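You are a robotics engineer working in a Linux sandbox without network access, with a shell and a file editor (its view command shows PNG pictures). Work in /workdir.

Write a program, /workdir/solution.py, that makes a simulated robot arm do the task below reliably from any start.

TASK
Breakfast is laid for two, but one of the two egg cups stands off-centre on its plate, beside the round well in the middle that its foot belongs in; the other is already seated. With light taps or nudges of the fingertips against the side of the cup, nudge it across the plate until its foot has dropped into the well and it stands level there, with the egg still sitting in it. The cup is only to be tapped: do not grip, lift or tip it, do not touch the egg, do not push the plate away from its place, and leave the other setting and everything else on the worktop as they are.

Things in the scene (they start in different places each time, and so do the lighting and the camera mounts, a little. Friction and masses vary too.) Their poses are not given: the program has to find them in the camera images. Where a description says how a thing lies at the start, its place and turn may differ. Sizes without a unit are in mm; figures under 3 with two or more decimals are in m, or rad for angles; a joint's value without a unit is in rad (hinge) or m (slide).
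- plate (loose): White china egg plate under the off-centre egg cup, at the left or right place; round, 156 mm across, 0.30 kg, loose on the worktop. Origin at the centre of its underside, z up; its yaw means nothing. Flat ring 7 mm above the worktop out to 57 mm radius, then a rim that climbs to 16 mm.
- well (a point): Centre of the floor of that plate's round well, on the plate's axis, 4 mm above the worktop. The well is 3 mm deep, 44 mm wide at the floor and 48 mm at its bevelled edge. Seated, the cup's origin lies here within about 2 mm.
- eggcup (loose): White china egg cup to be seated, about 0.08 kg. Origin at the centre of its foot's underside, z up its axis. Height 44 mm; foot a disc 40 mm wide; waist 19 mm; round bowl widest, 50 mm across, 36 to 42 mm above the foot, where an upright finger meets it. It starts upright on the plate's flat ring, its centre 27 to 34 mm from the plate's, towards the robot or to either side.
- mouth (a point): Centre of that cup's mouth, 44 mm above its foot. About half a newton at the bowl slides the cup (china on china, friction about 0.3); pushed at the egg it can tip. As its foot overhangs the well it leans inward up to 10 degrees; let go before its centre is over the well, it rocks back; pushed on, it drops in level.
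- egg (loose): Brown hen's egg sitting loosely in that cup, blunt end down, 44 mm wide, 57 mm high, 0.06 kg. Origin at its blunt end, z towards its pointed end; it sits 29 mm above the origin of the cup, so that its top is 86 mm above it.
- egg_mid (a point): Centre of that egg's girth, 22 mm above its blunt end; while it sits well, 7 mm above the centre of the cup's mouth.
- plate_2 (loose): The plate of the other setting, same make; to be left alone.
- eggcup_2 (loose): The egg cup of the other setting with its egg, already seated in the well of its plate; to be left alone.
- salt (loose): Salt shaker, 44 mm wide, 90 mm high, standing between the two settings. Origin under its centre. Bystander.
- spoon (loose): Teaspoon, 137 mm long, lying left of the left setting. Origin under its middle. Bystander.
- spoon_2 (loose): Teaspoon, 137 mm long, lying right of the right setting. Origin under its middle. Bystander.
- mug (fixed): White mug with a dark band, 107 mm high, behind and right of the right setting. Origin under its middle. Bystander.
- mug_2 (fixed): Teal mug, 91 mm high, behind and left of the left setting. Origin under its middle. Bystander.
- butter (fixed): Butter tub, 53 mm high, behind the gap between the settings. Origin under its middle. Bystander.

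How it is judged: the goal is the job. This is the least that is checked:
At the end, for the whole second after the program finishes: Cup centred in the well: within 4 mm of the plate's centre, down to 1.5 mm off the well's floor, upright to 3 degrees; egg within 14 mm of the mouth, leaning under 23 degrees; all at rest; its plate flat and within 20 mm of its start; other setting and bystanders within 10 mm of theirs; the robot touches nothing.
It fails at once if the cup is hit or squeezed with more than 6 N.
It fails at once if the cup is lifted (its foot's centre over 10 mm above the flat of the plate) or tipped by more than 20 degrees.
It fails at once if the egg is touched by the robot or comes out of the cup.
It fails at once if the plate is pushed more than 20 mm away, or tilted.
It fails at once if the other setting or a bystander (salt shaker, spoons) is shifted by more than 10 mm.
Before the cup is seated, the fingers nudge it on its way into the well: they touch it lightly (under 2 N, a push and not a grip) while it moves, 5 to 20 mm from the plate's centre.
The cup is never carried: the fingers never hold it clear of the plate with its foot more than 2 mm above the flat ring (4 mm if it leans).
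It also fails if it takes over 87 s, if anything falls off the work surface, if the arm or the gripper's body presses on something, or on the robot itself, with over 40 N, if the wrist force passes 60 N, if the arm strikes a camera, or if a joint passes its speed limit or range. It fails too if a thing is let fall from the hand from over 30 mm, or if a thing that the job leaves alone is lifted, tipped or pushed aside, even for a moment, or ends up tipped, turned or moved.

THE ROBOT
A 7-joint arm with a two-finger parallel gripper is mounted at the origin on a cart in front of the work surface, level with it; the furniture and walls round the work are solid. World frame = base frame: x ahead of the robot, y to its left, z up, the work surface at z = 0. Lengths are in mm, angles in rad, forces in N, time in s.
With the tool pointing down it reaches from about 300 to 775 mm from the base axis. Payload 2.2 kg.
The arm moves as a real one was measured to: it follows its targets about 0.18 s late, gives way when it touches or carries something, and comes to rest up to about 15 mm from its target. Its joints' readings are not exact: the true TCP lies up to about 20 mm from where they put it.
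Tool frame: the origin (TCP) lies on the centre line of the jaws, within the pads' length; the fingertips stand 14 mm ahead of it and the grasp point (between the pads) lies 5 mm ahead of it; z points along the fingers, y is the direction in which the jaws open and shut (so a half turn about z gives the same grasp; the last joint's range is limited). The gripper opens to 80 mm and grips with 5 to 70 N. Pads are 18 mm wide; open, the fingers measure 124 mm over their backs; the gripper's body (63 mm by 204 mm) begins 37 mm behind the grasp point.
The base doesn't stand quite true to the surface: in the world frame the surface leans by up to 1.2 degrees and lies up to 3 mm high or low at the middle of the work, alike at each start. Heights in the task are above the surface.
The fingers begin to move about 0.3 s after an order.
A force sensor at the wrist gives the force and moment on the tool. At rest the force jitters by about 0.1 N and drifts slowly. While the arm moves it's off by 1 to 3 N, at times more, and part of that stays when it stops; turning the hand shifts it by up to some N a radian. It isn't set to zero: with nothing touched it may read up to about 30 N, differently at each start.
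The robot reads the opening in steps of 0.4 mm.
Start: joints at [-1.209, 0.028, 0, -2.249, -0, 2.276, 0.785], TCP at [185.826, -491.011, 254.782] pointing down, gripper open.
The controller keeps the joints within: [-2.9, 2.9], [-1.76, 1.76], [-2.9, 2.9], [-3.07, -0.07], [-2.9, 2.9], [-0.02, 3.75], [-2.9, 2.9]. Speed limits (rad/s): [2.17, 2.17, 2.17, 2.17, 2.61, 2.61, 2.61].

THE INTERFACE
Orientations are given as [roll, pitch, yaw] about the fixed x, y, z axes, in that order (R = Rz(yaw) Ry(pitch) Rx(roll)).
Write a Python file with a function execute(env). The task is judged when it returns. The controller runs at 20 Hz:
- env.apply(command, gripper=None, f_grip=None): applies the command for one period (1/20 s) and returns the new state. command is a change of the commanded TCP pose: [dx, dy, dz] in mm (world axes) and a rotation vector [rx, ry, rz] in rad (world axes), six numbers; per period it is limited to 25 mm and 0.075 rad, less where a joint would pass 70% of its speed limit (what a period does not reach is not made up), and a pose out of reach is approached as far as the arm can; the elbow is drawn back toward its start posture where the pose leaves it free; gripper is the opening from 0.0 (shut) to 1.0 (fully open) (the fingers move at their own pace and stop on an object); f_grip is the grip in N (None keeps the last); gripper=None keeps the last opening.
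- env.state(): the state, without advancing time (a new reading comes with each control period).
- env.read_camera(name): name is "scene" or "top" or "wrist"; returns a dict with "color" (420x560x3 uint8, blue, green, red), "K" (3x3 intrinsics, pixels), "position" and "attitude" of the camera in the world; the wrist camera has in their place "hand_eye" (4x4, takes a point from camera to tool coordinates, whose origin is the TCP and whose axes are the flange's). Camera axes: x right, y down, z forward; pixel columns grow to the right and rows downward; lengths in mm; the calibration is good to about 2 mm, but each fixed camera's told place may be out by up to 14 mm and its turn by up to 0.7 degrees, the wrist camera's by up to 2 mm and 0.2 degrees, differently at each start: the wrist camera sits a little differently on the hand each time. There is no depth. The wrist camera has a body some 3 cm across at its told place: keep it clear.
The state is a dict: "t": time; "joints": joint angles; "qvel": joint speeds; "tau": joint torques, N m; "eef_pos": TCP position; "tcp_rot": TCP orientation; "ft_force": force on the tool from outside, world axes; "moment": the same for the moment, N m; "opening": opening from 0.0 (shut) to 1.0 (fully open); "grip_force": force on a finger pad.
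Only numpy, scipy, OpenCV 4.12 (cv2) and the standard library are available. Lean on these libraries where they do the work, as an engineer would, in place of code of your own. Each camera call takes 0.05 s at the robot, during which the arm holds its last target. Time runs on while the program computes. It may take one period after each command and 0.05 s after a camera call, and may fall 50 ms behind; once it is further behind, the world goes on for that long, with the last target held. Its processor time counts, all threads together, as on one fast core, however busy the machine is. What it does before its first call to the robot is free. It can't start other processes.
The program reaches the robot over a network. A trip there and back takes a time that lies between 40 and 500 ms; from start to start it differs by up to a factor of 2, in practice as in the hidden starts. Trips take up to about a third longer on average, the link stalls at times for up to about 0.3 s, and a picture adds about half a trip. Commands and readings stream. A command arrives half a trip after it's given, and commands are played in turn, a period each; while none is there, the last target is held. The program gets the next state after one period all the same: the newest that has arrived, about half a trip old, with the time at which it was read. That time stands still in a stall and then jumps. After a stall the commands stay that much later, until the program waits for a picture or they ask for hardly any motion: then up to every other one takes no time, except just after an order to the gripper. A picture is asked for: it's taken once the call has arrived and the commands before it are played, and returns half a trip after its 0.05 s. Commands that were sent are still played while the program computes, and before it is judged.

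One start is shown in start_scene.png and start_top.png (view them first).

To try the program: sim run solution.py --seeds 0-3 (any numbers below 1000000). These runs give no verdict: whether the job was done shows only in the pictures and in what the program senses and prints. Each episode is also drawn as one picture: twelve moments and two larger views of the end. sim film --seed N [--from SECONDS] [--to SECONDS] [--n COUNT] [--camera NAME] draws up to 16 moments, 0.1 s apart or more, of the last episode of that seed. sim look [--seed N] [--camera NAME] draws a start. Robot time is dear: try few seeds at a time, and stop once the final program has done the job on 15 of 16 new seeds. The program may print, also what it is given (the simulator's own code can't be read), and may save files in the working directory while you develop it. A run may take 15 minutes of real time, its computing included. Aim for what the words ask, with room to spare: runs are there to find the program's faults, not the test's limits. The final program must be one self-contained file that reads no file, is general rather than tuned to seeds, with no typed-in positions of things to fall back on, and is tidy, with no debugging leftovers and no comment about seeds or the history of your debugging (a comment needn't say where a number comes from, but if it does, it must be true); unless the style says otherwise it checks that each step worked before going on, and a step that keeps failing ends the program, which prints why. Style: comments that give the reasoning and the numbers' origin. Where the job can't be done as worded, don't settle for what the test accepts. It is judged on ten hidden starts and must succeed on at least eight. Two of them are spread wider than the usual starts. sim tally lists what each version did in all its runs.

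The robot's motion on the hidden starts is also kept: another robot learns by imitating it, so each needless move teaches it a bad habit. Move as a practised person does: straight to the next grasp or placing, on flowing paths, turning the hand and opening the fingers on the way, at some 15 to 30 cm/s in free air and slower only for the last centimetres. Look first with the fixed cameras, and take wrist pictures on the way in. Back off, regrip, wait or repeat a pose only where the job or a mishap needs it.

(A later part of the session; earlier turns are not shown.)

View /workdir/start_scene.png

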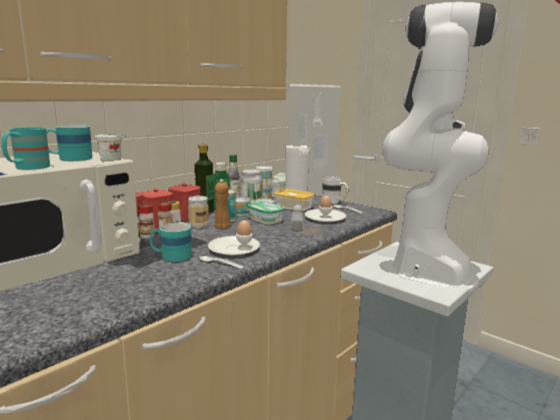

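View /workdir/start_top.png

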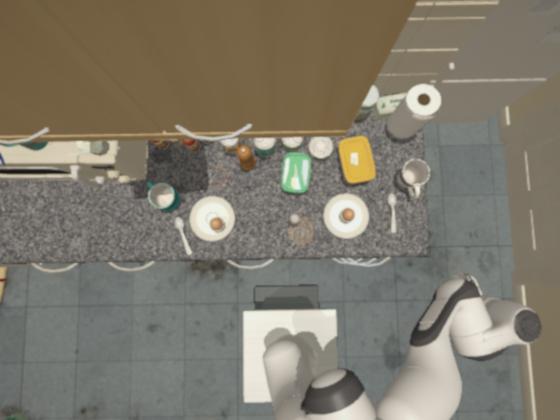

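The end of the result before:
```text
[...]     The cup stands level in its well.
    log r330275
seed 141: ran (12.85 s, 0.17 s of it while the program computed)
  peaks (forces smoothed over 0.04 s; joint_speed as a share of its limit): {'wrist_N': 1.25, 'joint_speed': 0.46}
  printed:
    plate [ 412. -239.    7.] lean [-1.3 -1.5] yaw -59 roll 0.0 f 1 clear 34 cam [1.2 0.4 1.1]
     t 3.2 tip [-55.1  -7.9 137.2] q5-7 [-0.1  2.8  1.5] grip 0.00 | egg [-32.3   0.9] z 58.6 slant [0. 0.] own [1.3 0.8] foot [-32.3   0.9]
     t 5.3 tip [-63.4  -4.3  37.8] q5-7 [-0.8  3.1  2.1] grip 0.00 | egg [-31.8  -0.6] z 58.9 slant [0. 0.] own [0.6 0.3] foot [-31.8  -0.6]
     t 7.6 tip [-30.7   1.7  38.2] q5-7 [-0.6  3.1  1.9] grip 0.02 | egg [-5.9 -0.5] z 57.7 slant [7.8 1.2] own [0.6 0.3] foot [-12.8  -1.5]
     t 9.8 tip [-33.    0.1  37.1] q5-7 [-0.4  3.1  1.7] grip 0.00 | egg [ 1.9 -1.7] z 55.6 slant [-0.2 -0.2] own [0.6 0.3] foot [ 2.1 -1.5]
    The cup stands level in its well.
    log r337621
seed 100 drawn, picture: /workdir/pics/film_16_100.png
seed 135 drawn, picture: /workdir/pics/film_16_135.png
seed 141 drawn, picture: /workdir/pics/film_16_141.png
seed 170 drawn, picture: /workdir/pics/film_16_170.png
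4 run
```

```bash
cd /workdir && cat -n solution.py
```

```bash
cd /workdir && cat wrap.py; cat show.py; cat replay.py; ls; sim tally
```

```text
     1	"""Nudge the off-centre egg cup into the well of its plate.
     2	
     3	The top camera finds the two settings and what stands near them. The shut fingertips come down
     4	behind the cup and nudge it twice with their flat side: most of the way, then into the well. A
     5	flat face drives a round cup along its normal, so the hand's heading steers, and small sideways
     6	errors of the arm matter little. Every close move is measured against the plate in a wrist
     7	picture, which cancels the errors of the joint readings and of the top camera.
     8	
     9	Lengths are in mm, angles in rad, times in s. The "plate frame" has its origin at the centre of
    10	the plate's underside, z along its axis, x and y as near to the world's as its lean allows.
    11	"""
    12	import cv2
    13	import numpy as np
    14	from scipy import ndimage
    15	from scipy.interpolate import BPoly
    16	from scipy.optimize import least_squares
    17	from scipy.spatial.transform import Rotation, Slerp
    18	
    19	# ---- Sizes from the task description; heights are above the worktop.
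    20	RIM_R, RIM_Z = 78.0, 16.0
    21	WELL_R, WELL_Z = 23.0, 5.5         # middle of the well's bevel, which shows as a dark ring
    22	BOWL_R = 25.0
    23	EGG_R, EGG_TIP = 22.0, 35.0        # radius at the girth; height from the girth to the pointed end
    24	GIRTH_ABOVE_FOOT = 51.0            # the egg's seat 29 + its girth 22
    25	GIRTH_Z = 7.0 + GIRTH_ABOVE_FOOT   # with the cup on the plate's flat ring
    26	SALT_R, SALT_H = 22.0, 90.0
    27	WHITE_MUG_H, TEAL_MUG_H, TUB_H = 107.0, 91.0, 53.0
    28	TIP_AHEAD, PAD_HALF = 14.0, 9.0    # fingertips ahead of the TCP; half a pad's width
    29	BODY_BEHIND, BODY_HALF_LENGTH = 32.0, 102.0
    30	
    31	# ---- The hand, as measured by touching a mug and the cup with it.
    32	BODY_HALF_WIDTH = 21.0             # its lower part is slimmer than the 63 mm overall
    33	SHOULDER = 15.6                    # the finger widens this far above its tip
    34	
    35	# ---- The nudge. Pushed at its bowl, the cup tips over the edge of the well until its rim comes
    36	# up against the finger's shoulder, so the height of the tips sets how far it can lean (measured:
    37	# 7 degrees at 37 mm, 13 at 41, 18 at 45). Below 35.5 the shoulder would start under the rim.
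    38	PUSH_Z = 38.0
    39	PUSH_RISE = 1.5         # the hand was seen to ride up by 1 to 3 mm in the first nudge
    40	# Leaning the hand back keeps its body about 7 mm from the egg. Much more would line the hand up
    41	# with the forearm at the near plates, where the wrist has to spin to follow.
    42	TILT = np.radians(7)
    43	TOUCH = 23.3            # from trial pushes: tips' leading edge behind the foot's centre, upright
    44	TOUCH_LEANING = 18.3    # the same with the rim against the shoulder
    45	OFF_SEAM = 2.0          # the cup meets one finger, this far from the seam between the two
    46	READY = TOUCH + 10      # on coming down; the hand arrives within about 5 mm of its aim
    47	HALFWAY = 13.0          # the foot's distance from the centre after the first nudge
    48	OVERRUN = 0.5           # the foot drops in from 4 mm short of the centre and stops 2 mm past it
    49	PAD_FORCE_LIMIT = 1.3   # N; the reading is half the force on the cup, which is normally 0.5-1.5 N
    50	LOOK_Z = 145.0          # tips over the highest mug, even with the arm's 20 mm of error
    51	ROOM = 8.0              # wanted between the hand's body and its neighbours
    52	ATTEMPTS = 4
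    53	
    54	PERIOD = 0.05
    55	AIR_SPEED, NEAR_SPEED, RELEASE_SPEED, PUSH_SPEED = 290.0, 180.0, 50.0, 28.0   # peaks, mm/s
    56	TURN_SPEED = 1.2        # rad/s; the controller allows 1.5
    57	CENTRE = UPRIGHT = np.zeros(3)   # a foot's place and a cup's slant, in the plate frame
    58	
    59	
    60	class Mishap(Exception):
    61	    """A step that did not work; the text says why."""
    62	
    63	
    64	def heading(angle):
    65	    """Horizontal unit vector(s)."""
    66	    return np.stack([np.cos(angle), np.sin(angle), np.zeros_like(angle)], axis=-1)
    67	
    68	
    69	def up(z):
    70	    return np.array([0.0, 0.0, z])
    71	
    72	
    73	def flat(point):
    74	    return np.array([point[0], point[1], 0.0])
    75	
    76	
    77	# ======================================================================== pictures
    78	
    79	class View:
    80	    """A picture and the pose of its camera in some frame. Hidden pixels are NaN."""
    81	
    82	    def __init__(self, image, K, rot, pos):
    83	        self.image, self.K, self.rot, self.pos = image, K, rot, pos
    84	
    85	    def project(self, points):
    86	        rays = (points - self.pos) @ self.rot.as_matrix() @ self.K.T
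    87	        return rays[..., :2] / np.maximum(rays[..., 2:], 1e-3)
    88	
    89	    def colours(self, pixels):
    90	        return cv2.remap(self.image, pixels.astype(np.float32), None, cv2.INTER_LINEAR,
    91	                         borderValue=(np.nan,) * 3)
    92	
    93	    def plan(self, centre, half_x, half_y, step):
    94	        """The level plane through `centre` seen from straight above: points and colours."""
    95	        x, y = np.meshgrid(np.arange(-half_x, half_x, step), np.arange(-half_y, half_y, step),
    96	                           indexing="ij")
    97	        points = centre + np.dstack([x, y, np.zeros_like(x)])
    98	        return points, self.colours(self.project(points))
    99	
   100	    def seen_from(self, origin, lean):
   101	        """The same picture, in the frame that has the given origin and orientation."""
   102	        return View(self.image, self.K, lean.inv() * self.rot, lean.inv().apply(self.pos - origin))
   103	
   104	
   105	def top_view(env):
   106	    shot = env.read_camera("top")
   107	    return View(shot["color"].astype(np.float32), shot["K"],
   108	                Rotation.from_euler("xyz", shot["attitude"]), np.array(shot["position"]))
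   109	
   110	
   111	def camera_on_hand(shot):
   112	    """The wrist picture in the tool frame, by the told hand-eye transform."""
   113	    hand_eye = shot["hand_eye"]
   114	    return View(shot["color"].astype(np.float32), shot["K"],
   115	                Rotation.from_matrix(hand_eye[:3, :3]), hand_eye[:3, 3])
   116	
   117	
   118	def without_fingers(view):
   119	    """A picture in the tool frame with the shut fingers, and 3 mm round them, blanked out."""
   120	    corners = np.array([(x, side * y, z) for x in (-12, 12) for side in (-1, 1)
   121	                        for y, z in ((17, 16), (19, 0), (32, -18))])
   122	    image = view.image.copy()
   123	    cv2.fillConvexPoly(image, cv2.convexHull(view.project(corners).astype(np.int32)), (np.nan,) * 3)
   124	    return image
   125	
   126	
   127	def lightness(bgr):
   128	    """Logarithmic, so that an edge has the same contrast in sun and in shadow."""
   129	    return np.log(bgr.mean(axis=-1) + 8)
   130	
   131	
   132	def brownness(bgr):
   133	    return (bgr[..., 2] - bgr[..., 0]) / (bgr.sum(axis=-1) + 30)
   134	
   135	
   136	def ring_score(values, inner, outer, contrast):
   137	    """For each cell, the share of directions in which `values` falls by `contrast` between two
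   138	    radii (in cells). Capping the fall keeps one strong edge from passing for a circle."""
   139	    pad = int(outer) + 1
   140	    padded = np.pad(values, pad, constant_values=np.nan)
   141	    rows, cols = values.shape
   142	    directions = heading(np.linspace(0, 2 * np.pi, 32, endpoint=False))[:, :2]
   143	
   144	    def shifted(offset):
   145	        i, j = pad + np.rint(offset).astype(int)
   146	        return padded[i:i + rows, j:j + cols]
   147	
   148	    total = np.zeros_like(values)
   149	    for direction in directions:
   150	        fall = np.minimum(shifted(inner * direction) - shifted(outer * direction), contrast)
   151	        total += np.where(np.isnan(fall), 0, fall)
   152	    return total / (len(directions) * contrast)
   153	
   154	
   155	def peaks(score, points, least):
   156	    """Centres of the patches where `score` passes `least`, best first."""
   157	    labels, count = ndimage.label(score > least)
   158	    found = []
   159	    for label in range(1, count + 1):
   160	        inside = labels == label
   161	        centre = np.average(points[inside], axis=0, weights=(score[inside] - least) ** 2)
   162	        found.append((score[inside].max(), centre))
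   163	    return [centre for _, centre in sorted(found, key=lambda peak: -peak[0])]
   164	
   165	
   166	def egg_blob(view, plate):
   167	    """Rough place of the egg on a plate: the largest patch browner than the china, or None."""
   168	    points, colours = view.plan(flat(plate) + up(plate[2] + GIRTH_Z), 66, 66, 1.5)
   169	    brown = brownness(colours)
   170	    on_plate = (np.linalg.norm((points - plate)[..., :2], axis=-1) < 64) & ~np.isnan(brown)
   171	    if not on_plate.any():
   172	        return None
   173	    brown = np.where(on_plate, brown - np.median(brown[on_plate]), 0)
   174	    # The egg covers 12 % of this disc and is some 0.15 browner than china in any light.
   175	    labels, count = ndimage.label(brown > max(np.percentile(brown, 96) / 2, 0.04))
   176	    if count == 0:
   177	        return None
   178	    egg = labels == np.bincount(labels.ravel())[1:].argmax() + 1
   179	    radius = 1.5 * np.sqrt(egg.sum() / np.pi)
   180	    return flat(points[egg].mean(axis=0) - plate) if 14 < radius < 30 else None
   181	
   182	
   183	def survey(view):
   184	    """From the top picture: the plate to work on (in the world) and, relative to that plate, its
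   185	    cup and points on the tops of the things round it."""
   186	    def worktop(z):   # all that the arm can reach ahead of itself, in cells of 3 mm
   187	        return view.plan(np.array([490.0, 0.0, z]), 290, 660, 3.0)
   188	
   189	    def disc(centre, radius, height):
   190	        spokes = heading(np.linspace(0, 2 * np.pi, 32, endpoint=False))
   191	        return flat(centre) + up(height) + radius * np.vstack([spokes, spokes / 2])
   192	
   193	    def on_tub(colours):   # the green butter tub and the yellow one beside it
   194	        blue, green, red = np.moveaxis(colours, -1, 0)
   195	        return (green > 1.25 * red) | (green > 1.8 * blue)
   196	
   197	    points, colours = worktop(RIM_Z)
   198	    score = ring_score(lightness(colours), (RIM_R - 6) / 3, (RIM_R + 6) / 3, 0.35)
   199	    settings = [(flat(plate), egg_blob(view, flat(plate))) for plate in peaks(score, points, 0.7)]
   200	    settings = [setting for setting in settings if setting[1] is not None][:2]
   201	    if len(settings) < 2:
   202	        raise Mishap("the top camera does not show two plates with an egg on each")
   203	    (other, _), (plate, cup) = sorted(settings, key=lambda setting: np.linalg.norm(setting[1]))
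   204	    tops = [disc(other, BOWL_R, GIRTH_Z + EGG_TIP)]
   205	
   206	    def off_plates(points):
   207	        distances = [np.linalg.norm((points - p)[..., :2], axis=-1) for p in (plate, other)]
   208	        return np.minimum(*distances) > RIM_R + SALT_R
   209	
   210	    points, colours = worktop(TUB_H)
   211	    tops.append(points[on_tub(colours) & off_plates(points)][::3])
   212	
   213	    # The salt's cap is a small light disc between the settings; so are the labels on the tubs.
   214	    # A spoon's bowl may score as well as the cap, so close runners-up count as salt too.
   215	    points, colours = worktop(SALT_H)
   216	    light, free = lightness(colours), off_plates(points)
   217	    left = points[..., 1] > max(plate[1], other[1]) + 60
   218	    right = points[..., 1] < min(plate[1], other[1]) - 60
   219	    near_tub = ndimage.uniform_filter(on_tub(colours).astype(float), 17) > 0.05
   220	    score = ring_score(ndimage.gaussian_filter(light, 0.8), 10 / 3, 24 / 3, 0.3)
   221	    score *= free & ~(left | right | near_tub)
   222	    tops += [disc(salt, SALT_R, SALT_H) for salt in peaks(score, points, 0.93 * score.max())]
   223	
   224	    # A mug's rim is a light ring of about 42 mm radius. Its handle may point anywhere; it is
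   225	    # allowed 35 mm more, from 12 mm below the rim.
   226	    score = ring_score(light, 41 / 3, 53 / 3, 0.25) * free
   227	    for side, height in ((right, WHITE_MUG_H), (left, TEAL_MUG_H)):
   228	        for mug in peaks(score * side, points, max(0.5, 0.85 * (score * side).max())):
   229	            tops += [disc(mug, 45, height), disc(mug, 80, height - 12)]
   230	    return plate, cup, np.vstack(tops) - plate
   231	
   232	
   233	def strongest(response, offsets, least):
   234	    """Per row, whether the response peaks above `least` and where, between samples. Rows that
   235	    are hidden close to the peak don't count."""
   236	    filled = np.nan_to_num(response, nan=-np.inf)
   237	    best = filled[:, 1:-1].argmax(axis=1) + 1
   238	    before, peak, after = (response[np.arange(len(best)), best + k] for k in (-1, 0, 1))
   239	    found = (peak > least) & (peak >= before) & (peak >= after)
   240	    shift = 0.5 * (before - after) / np.minimum(before - 2 * peak + after, -1e-9)
   241	    return found, offsets[best] + shift * (offsets[1] - offsets[0])
   242	
   243	
   244	def falling_edge(profiles, width):
   245	    """Mean of the `width` samples before each place less that of those after it, weighted
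   246	    towards the place so that the peak is sharp."""
   247	    ramp = np.arange(1.0, width + 1)
   248	    return ndimage.correlate1d(profiles, np.r_[ramp, 0, -ramp[::-1]] / ramp.sum(), mode="nearest")
   249	
   250	
   251	def trace_circle(view, radius, z, reach, respond, least):
   252	    """Pixels at which `respond` peaks along the spokes of a circle round the frame's z axis."""
   253	    spokes = heading(np.linspace(0, 2 * np.pi, 120, endpoint=False))
   254	    radii = radius + np.arange(-reach, reach + 0.01, 0.25)
   255	    colours = view.colours(view.project(spokes[:, None] * radii[:, None] + up(z)))
   256	    found, at = strongest(respond(colours), radii, least)
   257	    return view.project(spokes[found] * at[found, None] + up(z))
   258	
   259	
   260	def radii_at(view, pixels, z):
   261	    """How far from the frame's z axis the rays through these pixels meet the plane at `z`."""
   262	    rays = np.c_[pixels, np.ones(len(pixels))] @ np.linalg.inv(view.K).T @ view.rot.as_matrix().T
   263	    return np.linalg.norm((view.pos + rays * (z - view.pos[2]) / rays[:, 2:])[:, :2], axis=1)
   264	
   265	
   266	def rim_response(colours):
   267	    """China against worktop. The grain of the worktop has edges as strong as the rim's, but
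   268	    no even, light stretch inside them."""
   269	    light = lightness(colours)
   270	    inside = ndimage.minimum_filter1d(np.nan_to_num(light), 10, origin=4, mode="nearest")
   271	    inside = np.roll(inside, 3, axis=1)
   272	    darkest = np.nanmax(inside) - 1.0
< truncated lines 273-485 >
... measured(self):
   486	        state = self.env.state()
   487	        pose = np.array(state["eef_pos"]), Rotation.from_euler("xyz", state["tcp_rot"])
   488	        return pose, np.array(state["joints"])
   489	
   490	    def rehearse(self, poses):
   491	        """The joint angles that `poses` would take the arm through."""
   492	        joints = [self.joints]
   493	        for before, after in zip([self.pose] + poses, poses):
   494	            joints.append(joints[-1] + joint_step(joints[-1], difference(before, after))[0])
   495	        return np.array(joints)
   496	
   497	    def paced(self, poses):
   498	        """The same path, up to three times slower where a joint would pass half its speed limit.
   499	        That happens as the hand lines up with the forearm; at 70 % the controller falls short."""
   500	        haste = abs(np.diff(self.rehearse(poses), axis=0)) / (0.5 * JOINT_SPEEDS * PERIOD)
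   501	        periods = ndimage.maximum_filter1d(np.clip(haste.max(axis=1), 1, 3), 5)
   502	        if periods.max() == 1:
   503	            return poses
   504	        times = np.r_[0, np.cumsum(ndimage.uniform_filter1d(periods, 5))]
   505	        ticks = np.linspace(0, times[-1], round(times[-1]) + 1)[1:]
   506	        positions, rotations = zip(self.pose, *poses)
   507	        return list(zip(interpolate(ticks, times, np.array(positions)),
   508	                        Slerp(times, Rotation.concatenate(rotations))(ticks)))
   509	
   510	    def follow(self, poses, force_limit=np.inf):
   511	        """Go through `poses`, one a period; stop early if a pad feels more than `force_limit`."""
   512	        for pose in self.paced(poses):
   513	            change = difference(self.pose, pose)
   514	            step, J = joint_step(self.joints, change)
   515	            self.joints = self.joints + step
   516	            # Friction changes sides over 4 mrad of travel, and in no fewer than five periods.
   517	            self.sliding = np.clip(self.sliding + np.clip(step / 0.002, -0.4, 0.4), -1, 1)
   518	            springs = JOINT_SPRINGS + J.T @ TCP_SPRINGS @ J
   519	            lead = J @ np.linalg.solve(springs, FRICTION * self.sliding) * METRES
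   520	            state = self.env.apply(change + lead - self.lead, gripper=0.0, f_grip=5.0)
   521	            self.pose, self.lead = pose, lead
   522	            if state["grip_force"] > force_limit:
   523	                break
   524	
   525	    def move(self, poses, speed, ramp, force_limit=np.inf):
   526	        self.follow(curve([self.pose] + poses, speed, ramp), force_limit)
   527	
   528	    def settle(self):
   529	        """Wait out the arm's lag of 0.18 s."""
   530	        self.follow([self.pose] * 4)
   531	
   532	    def look(self):
   533	        """A wrist picture at rest. Later moves count from the pose measured with it."""
   534	        self.settle()
   535	        shot = self.env.read_camera("wrist")
   536	        self.pose, self.joints = self.measured()
   537	        return shot
   538	
   539	
   540	# ======================================================================== the job
   541	
   542	class Posture:
   543	    """How the hand is held for a push from `cup` to the centre, in the plate frame.
   544	
   545	    roll    about the push direction; lifts one end of the hand's body over a neighbour
   546	    facing  +1 with the camera ahead, over the cup; -1 with the hand turned half round, for
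   547	            pushes that the last joint can't reach otherwise. The fingers then hide the cup.
   548	    """
   549	
   550	    def __init__(self, cup, roll, facing):
   551	        self.roll, self.facing = roll, facing
   552	        yaw = np.arctan2(-cup[1], -cup[0])
   553	        self.ahead, self.left = heading(yaw), heading(yaw + np.pi / 2)
   554	        self.rot = (Rotation.from_euler("ZYX", [yaw, -TILT, np.pi + roll])
   555	                    * Rotation.from_euler("z", 0 if facing > 0 else np.pi))
   556	        # How far behind the cup the tips must be, at LOOK_Z, for the camera to see the plate.
   557	        self.look_behind = 15.0 if facing > 0 else -30.0
   558	
   559	    def tcp(self, cup, behind, z):
   560	        """The TCP for the tips' leading edge `behind` the cup's axis at height `z`. The hand
   561	        rolls about the finger's shoulder, so that this still meets the rim at the same height."""
   562	        shoulder = (flat(cup) - (behind + SHOULDER * np.sin(TILT)) * self.ahead
   563	                    + up(z + SHOULDER * np.cos(TILT)))
   564	        return shoulder - self.rot.apply([self.facing * PAD_HALF, OFF_SEAM, TIP_AHEAD - SHOULDER])
   565	
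   566	    def clearance(self, cup, tops):
   567	        """Least gap between the hand's body and the points `tops`, coming down and pushing."""
   568	        push = np.linspace(READY, TOUCH_LEANING - np.linalg.norm(cup), 4)
   569	        gaps = []
   570	        for behind, height in [(READY + 6, PUSH_Z + 15)] + [(behind, PUSH_Z) for behind in push]:
   571	            x, y, z = self.rot.inv().apply(tops - self.tcp(cup, behind, height)).T
   572	            outside = np.c_[abs(x) - BODY_HALF_WIDTH, abs(y) - BODY_HALF_LENGTH, z + BODY_BEHIND]
   573	            gaps.append(outside.max(axis=1).min())
   574	        return min(gaps)
   575	
   576	    def serves(self, cup):
   577	        """Whether a push this way takes the cup to the centre, give or take 25 degrees."""
   578	        return -cup @ self.ahead > np.linalg.norm(cup) * np.cos(np.radians(25))
   579	
   580	
   581	def choose_posture(cup, tops, facing):
   582	    """The least roll, up to 20 degrees, that leaves ROOM round the hand; else the roomiest."""
   583	    rolls = sorted(np.radians(np.arange(-20, 21, 2.5)), key=abs)
   584	    return max((Posture(cup, roll, facing) for roll in rolls),
   585	               key=lambda posture: min(posture.clearance(cup, tops), ROOM))
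   586	
   587	
   588	class Job:
   589	    def __init__(self, env):
   590	        self.origin, self.foot, self.tops = survey(top_view(env))
   591	        self.lean = Rotation.identity()   # with `origin`, the plate frame in the world
   592	        self.slant = UPRIGHT              # with `foot`, the cup in the plate frame
   593	        self.cup_seen = True              # whether these two are measured or only expected
   594	        self.egg_slant = UPRIGHT          # of the egg in the cup, taken before the first touch
   595	        self.touched = False
   596	        self.camera_offset = None
   597	        self.posture = None
   598	        self.low = False                  # whether the fingers are down beside the cup
   599	        self.arm = Arm(env)
   600	
   601	    def pose(self, cup, behind, z=PUSH_Z):
   602	        """World pose of the TCP for the fingertips at a place given in the plate frame."""
   603	        return (self.origin + self.lean.apply(self.posture.tcp(cup, behind, z)),
   604	                self.lean * self.posture.rot)
   605	
   606	    def miss(self, cup, behind):
   607	        """Where the hand is relative to such a place at PUSH_Z: ahead, left and up."""
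   608	        error = self.lean.inv().apply(self.arm.pose[0] - self.pose(cup, behind)[0])
   609	        return error @ self.posture.ahead, error @ self.posture.left, error[2]
   610	
   611	    def expect(self, foot, slant):
   612	        self.foot, self.slant, self.cup_seen = foot, slant, False
   613	
   614	    def look(self):
   615	        """Update the plate and, unless the fingers hide it, the cup from a wrist picture."""
   616	        on_hand = camera_on_hand(self.arm.look())
   617	        first = self.camera_offset is None
   618	        offset = camera_offset(on_hand) if first else self.camera_offset
   619	        pos, rot = self.arm.pose
   620	        camera = on_hand.K, rot * on_hand.rot, pos + rot.apply(on_hand.pos + offset)
   621	        view = View(without_fingers(on_hand), *camera)
   622	        rough = self.origin if self.low else find_plate(view, self.origin)
   623	        self.origin, self.lean = fit_plate(view, rough, None if first else self.lean)
   624	        self.camera_offset = offset
   625	        if self.low and self.posture.facing < 0:
   626	            return
   627	
   628	        view = View(on_hand.image, *camera).seen_from(self.origin, self.lean)
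   629	        expected = self.foot + GIRTH_ABOVE_FOOT * self.slant + up(GIRTH_Z)
   630	        girth, slant = fit_egg(view, expected, self.slant + self.egg_slant)
   631	        if not self.touched:
   632	            self.egg_slant = slant
   633	        self.slant = slant - self.egg_slant
   634	        self.foot = flat(girth) - GIRTH_ABOVE_FOOT * self.slant
   635	        self.cup_seen = True
   636	
   637	    def seated(self):
   638	        """A foot caught on the well's edge is over 4 mm off centre and leans by over 4.3 degrees
   639	        (3 mm in 40). The egg can be nearly central even so, which is why both are tested."""
   640	        return np.linalg.norm(self.foot) < 4.5 and np.linalg.norm(self.slant) < np.radians(3)
   641	
   642	    def descent(self):
   643	        """The way down behind the cup. Its sideways part is done above the egg, and it ends with
   644	        a run in towards the cup, which takes up the joints' play before the push is measured."""
   645	        return [self.pose(self.foot, READY + 12, LOOK_Z), self.pose(self.foot, READY + 14, 55),
   646	                self.pose(self.foot, READY)]
   647	
   648	    def fly_in(self):
   649	        """Swing over the cup, turning the hand and shutting the fingers on the way, and look."""
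   650	        for facing in (1, -1):
   651	            self.posture = choose_posture(self.foot, self.tops, facing)
   652	            way = arc(self.arm.pose, self.pose(self.foot, self.posture.look_behind, LOOK_Z))
   653	            down = curve(way[-1:] + self.descent(), NEAR_SPEED, 0.6)
   654	            # The margin is for the aim, which the top camera gives to some 10 degrees.
   655	            if abs(self.arm.rehearse(way + down)[:, 6]).max() < LAST_JOINT_LIMIT - 0.28:
   656	                break
   657	        self.arm.follow(way)
   658	        self.look()
   659	
   660	    def come_down(self):
   661	        # A cup within a few mm of the centre has no direction worth turning the hand for.
   662	        if self.posture.serves(self.foot):
   663	            self.posture = choose_posture(self.foot, self.tops, self.posture.facing)
   664	        elif np.linalg.norm(self.foot) > 8:
   665	            raise Mishap("the cup is not on the side of the plate where it was expected")
   666	        self.low = True
   667	        self.arm.move(self.descent(), NEAR_SPEED, 0.6)
   668	        self.look()
   669	        if np.linalg.norm(self.miss(self.foot, READY)) > 10:
   670	            raise Mishap("the hand did not get to its place behind the cup")
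   671	
   672	    def nudge(self, overrun):
   673	        """Push the cup to HALFWAY, correct the aim, and push it to `overrun` past the centre."""
   674	        if not self.touched:
   675	            self.posture = Posture(self.foot, self.posture.roll, self.posture.facing)
   676	        self.touched = True
   677	        ahead, left = self.posture.ahead, self.posture.left
   678	        # Doubling this point makes up the errors of height and line before the cup is reached.
   679	        lead_in = [self.pose(self.foot, TOUCH + 4)] * 2
   680	        aim = overrun * ahead
   681	        if np.linalg.norm(self.foot) > HALFWAY + 5:
   682	            self.expect(-HALFWAY * ahead, np.radians(9) * ahead)
   683	            self.arm.move(lead_in + [self.pose(self.foot, TOUCH_LEANING, PUSH_Z - PUSH_RISE)],
   684	                          PUSH_SPEED, 0.3, PAD_FORCE_LIMIT)
   685	            lead_in = []
   686	            self.look()
   687	            if self.slant @ ahead > np.radians(15):
   688	                raise Mishap("the cup tips instead of sliding")
   689	            # From here the bowl goes along with the finger, wherever on the finger it sits.
   690	            bowl = (self.foot + GIRTH_ABOVE_FOOT * self.slant) @ left
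   691	            aim = aim + np.clip(self.miss(CENTRE, 0)[1] - bowl, -4, 4) * left
   692	        self.expect(CENTRE, UPRIGHT)
   693	        self.arm.move(lead_in + [self.pose(aim, TOUCH_LEANING)], PUSH_SPEED, 0.3, PAD_FORCE_LIMIT)
   694	
   695	    def let_go(self):
   696	        """Draw back so that the cup settles, and look at it: from above if the fingers hide it."""
   697	        if self.posture.facing > 0:
   698	            self.arm.move([self.pose(CENTRE, READY)], RELEASE_SPEED, 0.3)
   699	        else:
   700	            self.rise(self.posture.look_behind)
   701	        self.look()
   702	
   703	    def rise(self, behind=READY):
   704	        """Up to LOOK_Z, drawing back first, as the tips may be under the bowl."""
   705	        if not self.low:
   706	            return
   707	        back = max(READY + 8, -self.miss(self.foot, 0)[0])
   708	        self.arm.move([self.pose(self.foot, back)] * 3 + [self.pose(self.foot, back, LOOK_Z)] * 2
   709	                      + [self.pose(self.foot, behind, LOOK_Z)], NEAR_SPEED, 0.6)
   710	        self.low = False
   711	
   712	    def attempt(self, overrun):
   713	        if not self.cup_seen:
   714	            self.look()
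   715	            if self.seated():
   716	                return
   717	        if not self.low:
   718	            self.fly_in()
   719	            self.come_down()
   720	        if not self.seated():
   721	            self.nudge(overrun)
   722	            self.let_go()
   723	
   724	    def run(self):
   725	        """Returns why the cup is not seated, or None if it is."""
   726	        for count in range(ATTEMPTS):
   727	            try:
   728	                self.attempt(OVERRUN + count)
   729	            except Mishap as mishap:
   730	                trouble = str(mishap)
   731	                self.rise(self.posture.look_behind)
   732	            else:
   733	                if self.seated():
   734	                    trouble = None
   735	                    break
   736	                trouble = (f"the cup's foot is {np.linalg.norm(self.foot):.1f} mm off centre and "
   737	                           f"it leans by {np.degrees(np.linalg.norm(self.slant)):.1f} degrees")
   738	                # If it is merely short, the hand stays down for another nudge.
   739	                if not self.posture.serves(self.foot):
   740	                    self.rise()
   741	            print(f"Attempt {count + 1} failed: {trouble}.")
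   742	        self.rise()
   743	        self.arm.settle()
   744	        return trouble
   745	
   746	
   747	def execute(env):
   748	    try:
   749	        trouble = Job(env).run()
   750	    except Mishap as mishap:
   751	        trouble = str(mishap)
   752	    print("The cup stands level in its well." if trouble is None else f"Gave up: {trouble}.")
```

```text

_execute=execute
class _Env:
    def __init__(s,env):
        s.env=env;st=env.state();s.p=np.array(st['eef_pos']);s.R=Rotation.from_euler('xyz',st['tcp_rot']);s.log=[];s.pics=[]
    def state(s): return s.env.state()
    def apply(s,c,**k):
        st=s.env.apply(c,**k);s.p=s.p+c[:3];s.R=Rotation.from_rotvec(c[3:])*s.R;s.log.append((s.p,s.R.as_rotvec(),st));return st
    def read_camera(s,n):
        a=s.env.state();c=s.env.read_camera(n);s.pics.append((c,a,s.env.state(),len(s.log)));return c
def execute(env):
    import pickle
    np.set_printoptions(suppress=True,linewidth=200)
    e=_Env(env)
    try: _execute(e)
    finally:
        n='r%d'%(abs(e.pics[0][0]['position'][0])*1000);print('log',n)
        pickle.dump((e.log,e.pics),open(f'/workdir/d/{n}.pkl','wb'))

_look=Job.look
def _rep(self):
    seen=False
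    try:
        _look(self);seen=not(self.low and self.posture.facing<0)
    finally:
        p=self.posture;A=np.array([p.ahead,p.left]);s=self.arm.env.state()
        if not self.low: print("plate",self.origin.round(),"lean",np.degrees(self.lean.as_rotvec()[:2]).round(1),"yaw %.0f roll %.1f f %d clear %.0f"%(np.degrees(np.arctan2(p.ahead[1],p.ahead[0])),np.degrees(p.roll),p.facing,p.clearance(self.foot,self.tops)),"cam",None if self.camera_offset is None else self.camera_offset.round(1))
        print(" t %.1f"%s["t"],"tip",(np.array(self.miss(CENTRE,0))+[0,0,PUSH_Z]).round(1),"q5-7",s["joints"][4:].round(1),"grip %.2f"%s["grip_force"],*(("| egg",(A@(self.foot+51*self.slant)).round(1),"z %.1f"%_z[0],"slant",np.degrees(A@self.slant).round(1),"own",np.degrees(A@self.egg_slant).round(1),"foot",(A@self.foot).round(1)) if seen else ()))
Job.look=_rep
_fe=fit_egg;_z=[0]
def fit_egg(*a):
    r=_fe(*a);_z[0]=r[0][2];return r
import sys,pickle,cv2,numpy as np
rows=[]
for n in sys.argv[1:]:
    log,pics=pickle.load(open(f'd/{n}.pkl','rb'));im=[c['color'] for c,*_ in pics[1:]][-4:];im+=[im[0]*0]*(4-len(im));rows.append(np.hstack(im))
cv2.imwrite('m.png',np.vstack(rows))
import sys,pickle,time,numpy as np
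import solution as S
from solution import *
np.set_printoptions(suppress=True,linewidth=200,precision=1)
class E:
    def __init__(s,pics): s.pics=pics;s.k=-1
    def read_camera(s,n): s.k+=1;return s.pics[s.k][0]
ims=[]
for n in sys.argv[1:]:
    log,pics=pickle.load(open(f'd/{n}.pkl','rb'));o,foot,tops=survey(top_view(E(pics)));l=None;P=Posture(foot,0,1);A=np.array([P.ahead,P.left,up(1)]);print(n)
    for k,(c,a,b,i) in enumerate(pics[1:]):
        h=camera_on_hand(c);co=camera_offset(h)
        if k==0:
            off=co;offs=np.arange(-150,151)*.1;z,y=np.meshgrid(-offs,offs,indexing='ij');im=h.colours(h.project(np.array([9,0,4.6])+np.dstack([0*y,y,z])));ims.append(np.clip(im*60/np.median(im),0,255).astype('u1'))
        pos,rot=b['eef_pos'],Rotation.from_euler('xyz',b['tcp_rot'])
        v=View(without_fingers(h),h.K,rot*h.rot,pos+rot.apply(h.pos+off))
        if k==0: o=find_plate(v,o)
        of,lf=fit_plate(v,o,None)
        o,l=fit_plate(v,o,l)
        if k==0: o0=o
        print('  cam',co,'origin',A@(o-o0),'free lean',np.degrees(lf.as_rotvec()[:2]),A@(of-o0),'cmd-act',A@(log[i-1][0]-pos),'grip max %.2f'%max(l_[2]['grip_force'] for l_ in log[pics[k][3]:i]))
cv2.imwrite('m.png',np.hstack(ims))
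an.py
an2.py
b2.py
base.py
bench.py
bench2.py
d
dev.py
exp.py
fit.py
fitarm.py
fitnull.py
kin.py
lean.py
looks
m.png
m0.png
m1.png
m2.png
m3.png
model.py
mv.py
old1.py
old2.py
pics
probe.py
replay.py
show.py
sing.py
solution.py
start_scene.png
start_top.png
t1.py
t2.py
t3.py
t4.py
tip2.py
tipc.py
topdet.py
wrap.py
zoom.py
version 1, probe.py: 1 runs, on seeds 1; peak wrist force 0 N, highest fall 0 mm, largest shift of a thing to be left alone 0 mm
version 2, probe.py: 1 runs, on seeds 120; peak wrist force 0 N, highest fall 0 mm, largest shift of a thing to be left alone 0 mm
version 3, probe.py: 1 runs, on seeds 104; peak wrist force 26 N, highest fall 0 mm, largest shift of a thing to be left alone 0 mm
version 4, dev.py: 1 runs, on seeds 110; peak wrist force 2 N, highest fall 0 mm, largest shift of a thing to be left alone 1 mm
version 5, dev.py: 1 runs, on seeds 110; peak wrist force 1 N, highest fall 0 mm, largest shift of a thing to be left alone 1 mm
version 6, dev.py: 1 runs, on seeds 110; peak wrist force 2 N, highest fall 0 mm, largest shift of a thing to be left alone 1 mm
version 7, dev.py: 3 runs, on seeds 110,112,123; peak wrist force 1 N, highest fall 0 mm, largest shift of a thing to be left alone 1 mm
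version 8, dev.py: 3 runs, on seeds 111-112,138; peak wrist force 1 N, highest fall 0 mm, largest shift of a thing to be left alone 1 mm
version 9, dev.py: 4 runs, on seeds 100,135,141,170; peak wrist force 1 N, highest fall 0 mm, largest shift of a thing to be left alone 1 mm
The program as it stands hasn't run.
```

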